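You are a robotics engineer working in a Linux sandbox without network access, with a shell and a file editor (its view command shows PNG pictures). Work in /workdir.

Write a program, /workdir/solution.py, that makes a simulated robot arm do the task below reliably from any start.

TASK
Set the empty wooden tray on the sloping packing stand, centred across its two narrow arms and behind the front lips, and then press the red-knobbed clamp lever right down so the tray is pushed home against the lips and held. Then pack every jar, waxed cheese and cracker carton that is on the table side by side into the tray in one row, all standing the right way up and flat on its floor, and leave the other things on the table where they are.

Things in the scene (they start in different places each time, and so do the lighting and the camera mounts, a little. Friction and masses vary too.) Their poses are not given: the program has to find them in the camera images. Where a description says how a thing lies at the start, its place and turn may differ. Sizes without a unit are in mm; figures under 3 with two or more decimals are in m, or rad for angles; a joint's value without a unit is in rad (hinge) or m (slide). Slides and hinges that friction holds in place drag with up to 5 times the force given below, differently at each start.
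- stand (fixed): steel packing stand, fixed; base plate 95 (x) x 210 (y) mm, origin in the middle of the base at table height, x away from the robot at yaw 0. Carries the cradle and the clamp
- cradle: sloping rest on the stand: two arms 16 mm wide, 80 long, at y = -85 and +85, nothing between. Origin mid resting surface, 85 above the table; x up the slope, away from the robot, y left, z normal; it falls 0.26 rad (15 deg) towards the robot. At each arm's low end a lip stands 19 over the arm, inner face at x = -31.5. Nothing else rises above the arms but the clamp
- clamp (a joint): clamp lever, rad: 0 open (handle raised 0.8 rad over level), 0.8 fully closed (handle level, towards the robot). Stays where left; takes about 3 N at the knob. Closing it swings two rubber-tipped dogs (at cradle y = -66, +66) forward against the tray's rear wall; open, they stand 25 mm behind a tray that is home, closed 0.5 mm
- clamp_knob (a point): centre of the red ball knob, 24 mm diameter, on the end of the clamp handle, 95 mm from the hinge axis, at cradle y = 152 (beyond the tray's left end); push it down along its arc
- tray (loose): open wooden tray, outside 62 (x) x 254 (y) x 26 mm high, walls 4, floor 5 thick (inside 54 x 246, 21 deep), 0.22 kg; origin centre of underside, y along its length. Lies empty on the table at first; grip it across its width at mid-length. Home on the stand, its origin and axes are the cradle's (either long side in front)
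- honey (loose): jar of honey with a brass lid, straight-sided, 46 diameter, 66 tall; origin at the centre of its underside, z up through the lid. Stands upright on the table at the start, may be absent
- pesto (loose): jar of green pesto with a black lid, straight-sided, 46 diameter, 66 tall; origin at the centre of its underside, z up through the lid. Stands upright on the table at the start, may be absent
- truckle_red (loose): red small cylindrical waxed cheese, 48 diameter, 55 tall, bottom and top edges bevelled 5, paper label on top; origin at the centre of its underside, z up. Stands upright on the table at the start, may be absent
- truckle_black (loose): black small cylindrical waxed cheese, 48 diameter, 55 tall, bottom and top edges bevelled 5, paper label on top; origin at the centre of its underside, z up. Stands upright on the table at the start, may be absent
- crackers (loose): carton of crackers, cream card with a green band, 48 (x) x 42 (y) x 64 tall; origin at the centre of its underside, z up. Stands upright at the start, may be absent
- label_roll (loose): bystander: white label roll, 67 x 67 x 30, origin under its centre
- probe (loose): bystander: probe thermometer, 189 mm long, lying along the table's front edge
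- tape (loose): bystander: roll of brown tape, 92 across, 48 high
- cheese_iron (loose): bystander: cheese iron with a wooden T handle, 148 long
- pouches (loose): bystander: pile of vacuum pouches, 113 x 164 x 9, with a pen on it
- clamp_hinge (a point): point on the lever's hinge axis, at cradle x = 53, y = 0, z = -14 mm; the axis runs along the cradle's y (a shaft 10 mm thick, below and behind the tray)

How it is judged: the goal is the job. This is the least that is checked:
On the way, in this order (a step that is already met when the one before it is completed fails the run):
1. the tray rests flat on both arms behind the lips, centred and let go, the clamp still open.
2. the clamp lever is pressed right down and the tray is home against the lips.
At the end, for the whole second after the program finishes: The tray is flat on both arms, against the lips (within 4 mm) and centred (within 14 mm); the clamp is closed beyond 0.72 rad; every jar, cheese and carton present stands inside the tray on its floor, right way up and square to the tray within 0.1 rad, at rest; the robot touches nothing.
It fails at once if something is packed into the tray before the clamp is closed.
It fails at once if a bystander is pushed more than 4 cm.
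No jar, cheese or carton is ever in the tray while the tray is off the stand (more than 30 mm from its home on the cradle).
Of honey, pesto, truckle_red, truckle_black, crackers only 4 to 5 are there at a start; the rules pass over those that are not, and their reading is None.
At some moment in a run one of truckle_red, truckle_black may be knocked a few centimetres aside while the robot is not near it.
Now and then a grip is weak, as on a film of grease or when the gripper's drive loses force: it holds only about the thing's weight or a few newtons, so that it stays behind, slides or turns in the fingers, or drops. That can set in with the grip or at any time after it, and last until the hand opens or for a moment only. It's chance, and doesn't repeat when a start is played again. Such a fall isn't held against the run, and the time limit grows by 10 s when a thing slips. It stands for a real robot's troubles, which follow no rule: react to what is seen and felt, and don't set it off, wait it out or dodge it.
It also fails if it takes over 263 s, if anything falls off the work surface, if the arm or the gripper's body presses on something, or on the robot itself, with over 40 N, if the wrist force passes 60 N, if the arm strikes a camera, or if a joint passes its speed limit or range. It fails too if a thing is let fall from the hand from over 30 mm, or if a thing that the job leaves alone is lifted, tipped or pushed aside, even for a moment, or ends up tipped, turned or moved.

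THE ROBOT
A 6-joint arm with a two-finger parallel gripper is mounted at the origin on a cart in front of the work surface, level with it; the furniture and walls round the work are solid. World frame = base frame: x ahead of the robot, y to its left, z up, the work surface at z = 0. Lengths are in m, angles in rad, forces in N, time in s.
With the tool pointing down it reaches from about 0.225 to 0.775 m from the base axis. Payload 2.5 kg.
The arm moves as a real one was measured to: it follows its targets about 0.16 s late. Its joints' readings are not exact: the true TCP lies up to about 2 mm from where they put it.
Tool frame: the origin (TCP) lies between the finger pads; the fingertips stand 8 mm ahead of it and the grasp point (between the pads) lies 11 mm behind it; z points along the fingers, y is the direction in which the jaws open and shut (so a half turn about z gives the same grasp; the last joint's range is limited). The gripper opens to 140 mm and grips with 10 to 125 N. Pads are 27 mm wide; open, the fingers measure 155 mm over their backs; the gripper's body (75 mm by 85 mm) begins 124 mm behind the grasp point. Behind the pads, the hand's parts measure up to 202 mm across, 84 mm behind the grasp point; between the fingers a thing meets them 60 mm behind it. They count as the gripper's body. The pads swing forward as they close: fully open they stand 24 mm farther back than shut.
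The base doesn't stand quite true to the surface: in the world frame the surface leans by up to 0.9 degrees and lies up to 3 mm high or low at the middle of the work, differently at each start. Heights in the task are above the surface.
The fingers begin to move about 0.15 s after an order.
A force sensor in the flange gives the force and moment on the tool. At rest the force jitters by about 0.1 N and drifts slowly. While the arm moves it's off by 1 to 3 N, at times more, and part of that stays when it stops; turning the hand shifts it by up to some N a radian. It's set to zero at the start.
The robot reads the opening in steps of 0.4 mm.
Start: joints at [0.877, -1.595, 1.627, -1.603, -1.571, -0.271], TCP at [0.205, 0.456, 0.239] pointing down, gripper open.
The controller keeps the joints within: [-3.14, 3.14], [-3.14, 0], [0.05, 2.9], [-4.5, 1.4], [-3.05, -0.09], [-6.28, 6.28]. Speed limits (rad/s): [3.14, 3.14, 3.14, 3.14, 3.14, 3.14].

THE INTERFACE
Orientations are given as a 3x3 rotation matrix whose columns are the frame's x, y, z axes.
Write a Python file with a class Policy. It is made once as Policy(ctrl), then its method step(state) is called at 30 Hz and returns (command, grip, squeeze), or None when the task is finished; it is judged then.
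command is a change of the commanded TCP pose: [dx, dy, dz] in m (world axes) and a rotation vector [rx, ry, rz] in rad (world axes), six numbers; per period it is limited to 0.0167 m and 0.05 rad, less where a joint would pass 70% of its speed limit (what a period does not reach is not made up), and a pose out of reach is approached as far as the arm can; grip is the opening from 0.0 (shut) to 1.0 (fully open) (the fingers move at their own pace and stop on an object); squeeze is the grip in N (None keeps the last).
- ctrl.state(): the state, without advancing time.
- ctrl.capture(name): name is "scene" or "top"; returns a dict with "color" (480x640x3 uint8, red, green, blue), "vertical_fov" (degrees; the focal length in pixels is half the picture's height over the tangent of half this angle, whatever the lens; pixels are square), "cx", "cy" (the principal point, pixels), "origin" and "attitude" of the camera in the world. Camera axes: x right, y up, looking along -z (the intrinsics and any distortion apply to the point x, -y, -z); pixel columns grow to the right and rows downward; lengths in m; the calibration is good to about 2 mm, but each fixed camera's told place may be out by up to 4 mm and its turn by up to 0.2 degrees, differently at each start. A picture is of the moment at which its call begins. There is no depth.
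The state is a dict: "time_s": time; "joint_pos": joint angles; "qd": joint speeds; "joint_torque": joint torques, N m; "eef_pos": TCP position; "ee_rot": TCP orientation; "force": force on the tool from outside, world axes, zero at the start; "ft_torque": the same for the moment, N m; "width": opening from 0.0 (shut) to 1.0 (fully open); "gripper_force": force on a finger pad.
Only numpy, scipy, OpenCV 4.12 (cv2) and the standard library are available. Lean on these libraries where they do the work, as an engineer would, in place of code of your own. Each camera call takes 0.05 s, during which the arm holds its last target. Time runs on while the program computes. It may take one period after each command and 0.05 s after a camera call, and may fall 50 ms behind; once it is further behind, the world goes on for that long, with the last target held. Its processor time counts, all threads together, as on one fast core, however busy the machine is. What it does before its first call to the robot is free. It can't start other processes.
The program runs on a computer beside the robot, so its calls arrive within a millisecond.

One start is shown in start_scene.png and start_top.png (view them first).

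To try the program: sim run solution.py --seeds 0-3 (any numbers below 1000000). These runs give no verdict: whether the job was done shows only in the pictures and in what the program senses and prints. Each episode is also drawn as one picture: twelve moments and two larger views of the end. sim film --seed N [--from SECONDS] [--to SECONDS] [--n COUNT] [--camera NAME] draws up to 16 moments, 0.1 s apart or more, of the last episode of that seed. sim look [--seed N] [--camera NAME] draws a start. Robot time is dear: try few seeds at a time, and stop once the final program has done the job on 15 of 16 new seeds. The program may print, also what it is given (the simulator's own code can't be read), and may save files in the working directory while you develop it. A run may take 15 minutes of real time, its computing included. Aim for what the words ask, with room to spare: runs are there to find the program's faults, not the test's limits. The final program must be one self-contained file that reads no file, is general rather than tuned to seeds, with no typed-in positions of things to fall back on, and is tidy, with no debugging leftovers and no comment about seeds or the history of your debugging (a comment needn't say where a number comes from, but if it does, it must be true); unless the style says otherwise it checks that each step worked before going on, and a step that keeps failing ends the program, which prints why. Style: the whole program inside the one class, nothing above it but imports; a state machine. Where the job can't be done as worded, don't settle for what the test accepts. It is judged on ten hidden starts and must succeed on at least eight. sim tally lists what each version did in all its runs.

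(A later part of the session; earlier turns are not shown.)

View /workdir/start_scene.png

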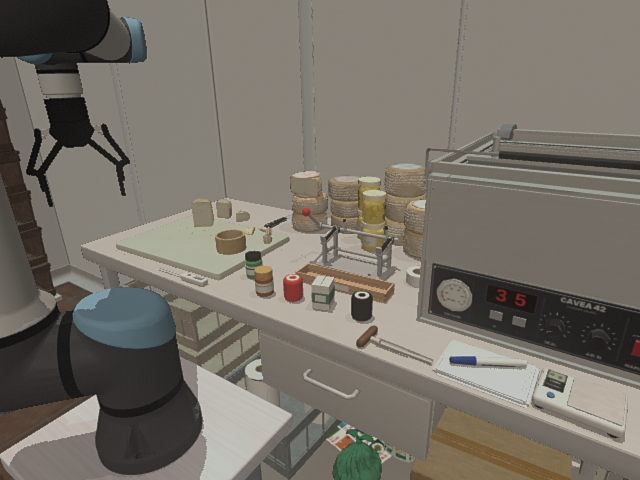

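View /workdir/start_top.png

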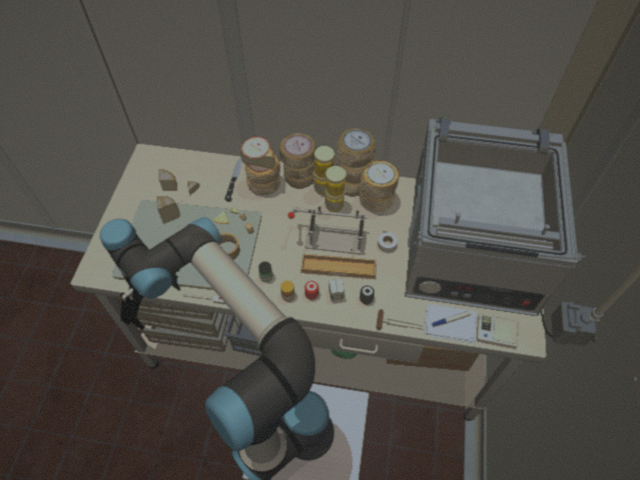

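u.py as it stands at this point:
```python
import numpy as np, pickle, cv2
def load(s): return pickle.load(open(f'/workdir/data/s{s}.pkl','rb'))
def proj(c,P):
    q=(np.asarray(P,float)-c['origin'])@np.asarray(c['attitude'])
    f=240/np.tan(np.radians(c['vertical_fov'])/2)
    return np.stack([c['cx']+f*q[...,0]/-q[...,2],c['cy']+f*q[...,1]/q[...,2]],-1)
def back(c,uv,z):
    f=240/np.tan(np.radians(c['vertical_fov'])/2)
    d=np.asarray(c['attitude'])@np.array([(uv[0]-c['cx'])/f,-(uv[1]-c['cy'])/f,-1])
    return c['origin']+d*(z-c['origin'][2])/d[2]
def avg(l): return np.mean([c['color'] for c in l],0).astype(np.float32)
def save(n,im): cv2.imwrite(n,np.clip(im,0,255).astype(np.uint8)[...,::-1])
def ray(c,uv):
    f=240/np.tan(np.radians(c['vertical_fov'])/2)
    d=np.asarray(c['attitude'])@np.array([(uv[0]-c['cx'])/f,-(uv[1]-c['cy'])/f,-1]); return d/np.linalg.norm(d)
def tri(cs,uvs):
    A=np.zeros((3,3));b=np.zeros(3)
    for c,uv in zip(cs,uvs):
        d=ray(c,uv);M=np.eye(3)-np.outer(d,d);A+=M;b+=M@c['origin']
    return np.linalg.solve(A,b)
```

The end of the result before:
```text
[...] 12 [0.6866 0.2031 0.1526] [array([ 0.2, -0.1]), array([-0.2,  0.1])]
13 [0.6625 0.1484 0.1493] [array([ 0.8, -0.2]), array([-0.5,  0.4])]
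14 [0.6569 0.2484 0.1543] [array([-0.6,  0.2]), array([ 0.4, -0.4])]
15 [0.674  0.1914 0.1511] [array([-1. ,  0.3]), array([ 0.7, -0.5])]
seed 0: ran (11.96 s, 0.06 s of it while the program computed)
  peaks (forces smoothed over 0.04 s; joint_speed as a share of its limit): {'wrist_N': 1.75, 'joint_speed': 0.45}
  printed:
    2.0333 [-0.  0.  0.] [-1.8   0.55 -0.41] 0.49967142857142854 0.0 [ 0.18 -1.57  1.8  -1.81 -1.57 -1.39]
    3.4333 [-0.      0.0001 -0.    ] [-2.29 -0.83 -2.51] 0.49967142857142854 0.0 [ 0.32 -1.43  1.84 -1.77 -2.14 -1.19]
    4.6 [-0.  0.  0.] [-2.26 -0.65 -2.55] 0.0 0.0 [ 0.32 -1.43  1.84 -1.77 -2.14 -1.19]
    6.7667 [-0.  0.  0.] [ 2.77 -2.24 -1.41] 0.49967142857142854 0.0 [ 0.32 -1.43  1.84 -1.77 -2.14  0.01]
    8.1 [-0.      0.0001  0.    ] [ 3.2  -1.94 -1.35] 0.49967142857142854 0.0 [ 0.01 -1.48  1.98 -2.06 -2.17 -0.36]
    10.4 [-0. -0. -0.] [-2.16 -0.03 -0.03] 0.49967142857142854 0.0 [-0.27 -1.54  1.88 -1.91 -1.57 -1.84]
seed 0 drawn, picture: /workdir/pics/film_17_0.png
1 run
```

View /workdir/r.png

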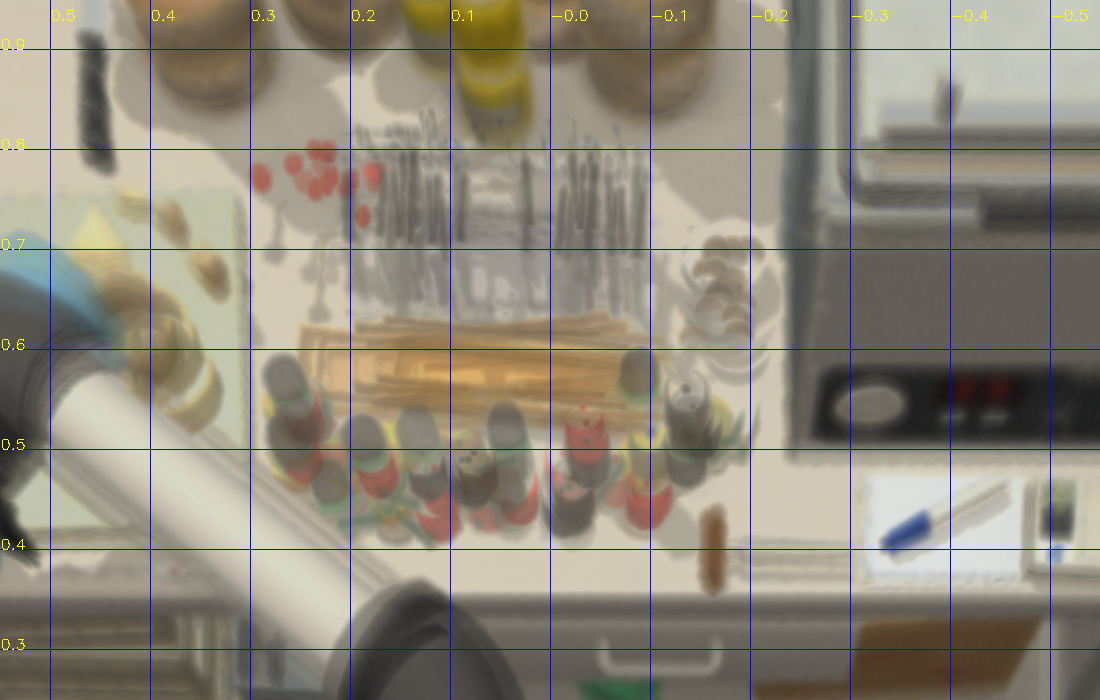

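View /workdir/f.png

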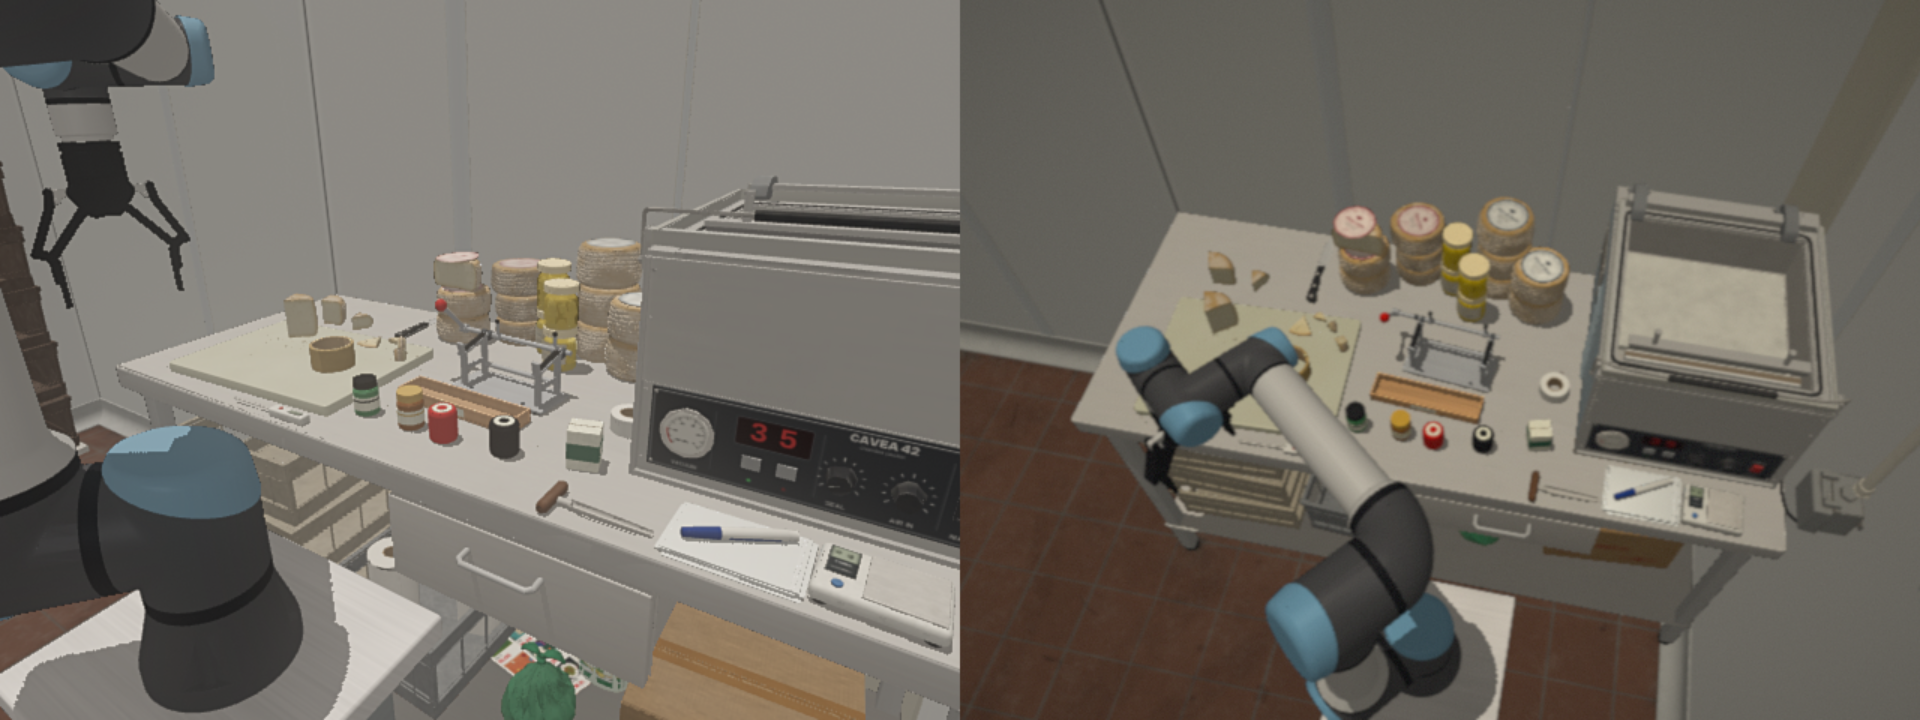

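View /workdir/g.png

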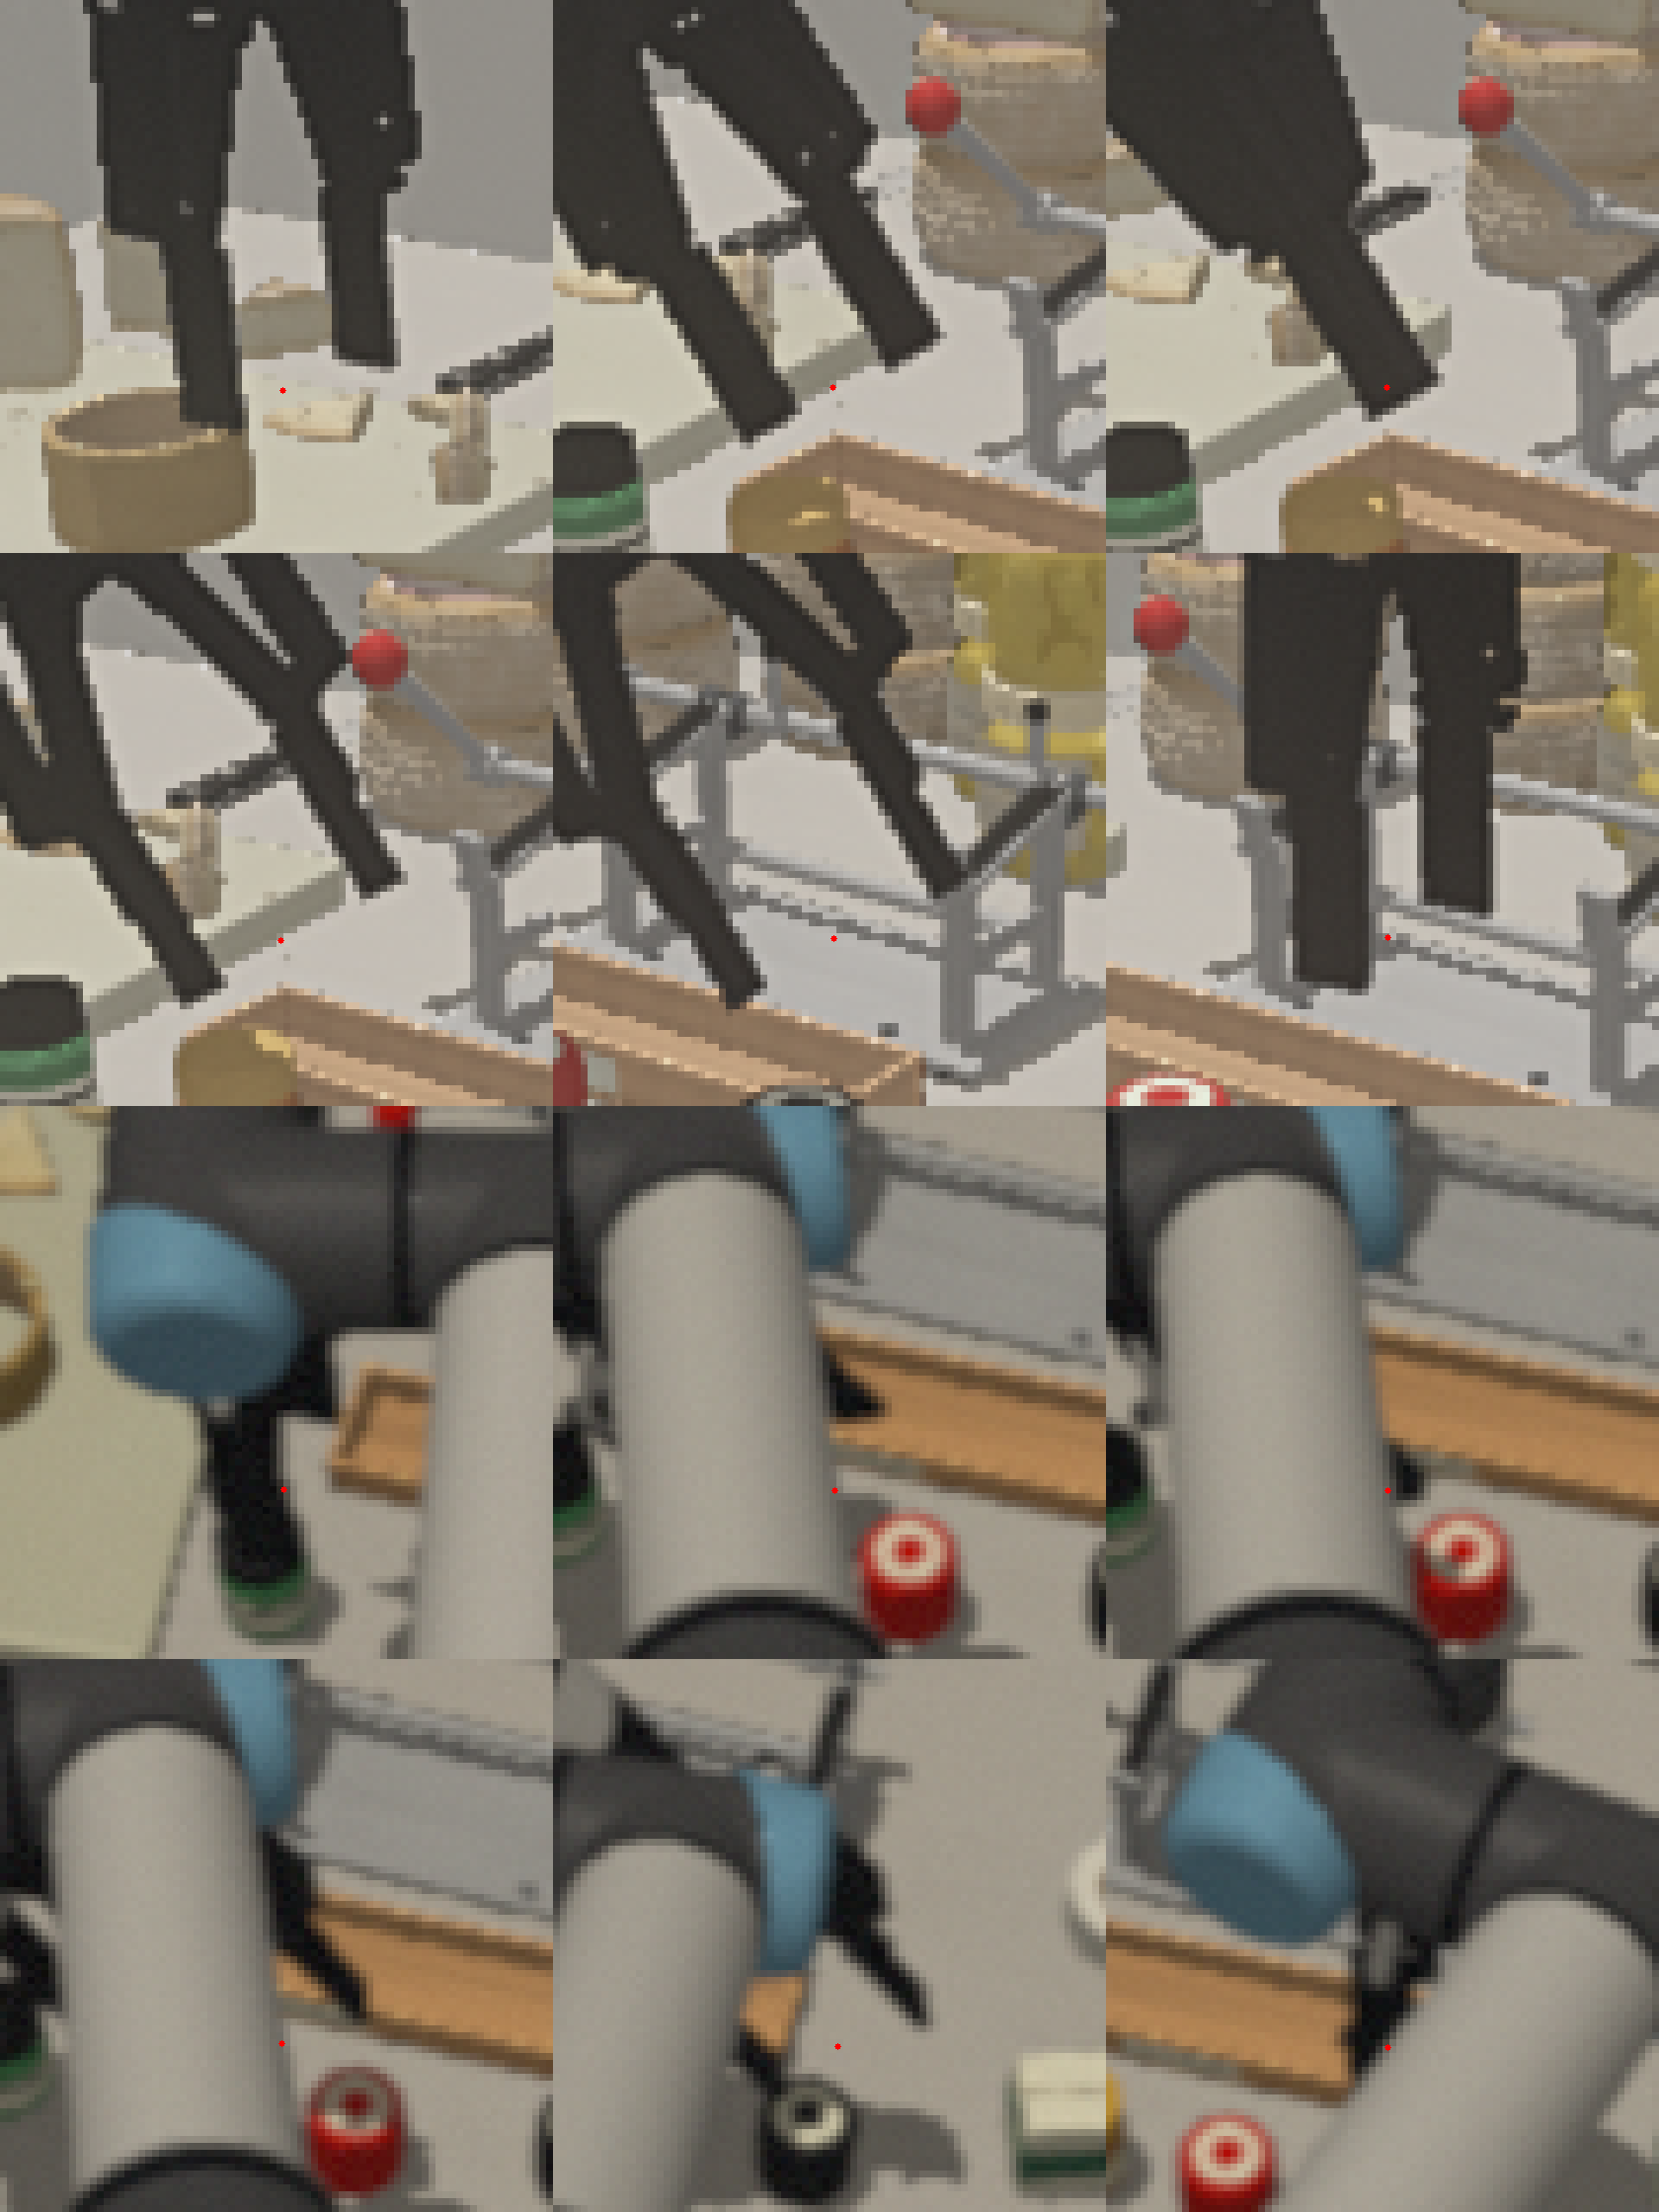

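```bash
cd /workdir; python3 - <<'E'
from u import *
# (seed, montage px of item centre)
L=[(1,845,228),(8,57,882),(9,555,877),(7,1641,545),(6,1242,575),(9,615,898),(14,1192,1276),(1,736,218),(3,1754,220),(10,1402,920)]
T=[]
for s,mx,my in L:
    d=load(s);c=d['scene'][0];u,v=proj(c,[.55,-.03,.03]).astype(int)
    u=u-130+(mx%520)//2;v=v-90+(my%360)//2
    im=avg(d['scene']);P=back(c,(u,v),.032)
    print(s,u,v,P.round(3),'mm/px',(np.array(c['attitude']).T@(c['origin']-P))[2]/414.6*1000)
    T.append(cv2.resize(im[v-24:v+24,u-18:u+18],None,fx=11,fy=11,interpolation=cv2.INTER_NEAREST))
save('g.png',np.vstack([np.hstack(T[:5]),np.hstack(T[5:])]))
d=load(0);cs=[d['scene'][0],d['top'][0]]
print('machine top corner',tri(cs,[(645/1.5,232/1.5),((1603-960)/1.5,365/1.5)]),'base',back(cs[0],(633/1.5,473/1.5),0))
print('jar',tri(cs,[(561/1.5,285/1.5),((1474-960)/1.5,268/1.5)]))
E
```

View /workdir/g.png

```text
1 381 307 [ 0.489 -0.144  0.032] mm/px 2.168125140826862
8 242 279 [0.44  0.212 0.032] mm/px 2.5810579870474153
9 235 273 [0.455 0.252 0.032] mm/px 2.5980636290873886
7 253 289 [0.425 0.156 0.032] mm/px 2.4746639635868894
6 321 306 [ 0.446 -0.011  0.032] mm/px 2.263435857229776
9 265 284 [0.448 0.146 0.032] mm/px 2.457273045794303
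14 294 297 [0.442 0.054 0.032] mm/px 2.336962422602163
1 327 302 [ 0.444 -0.034  0.032] mm/px 2.220425468743394
3 320 304 [ 0.417 -0.022  0.032] mm/px 2.2217308080370595
10 396 291 [ 0.572 -0.155  0.032] mm/px 2.36215835721566
machine top corner [ 0.48995396 -0.24392575  0.35657806] base [ 0.51887753 -0.23222781  0.        ]
jar [0.83443738 0.04430274 0.17578858]
```

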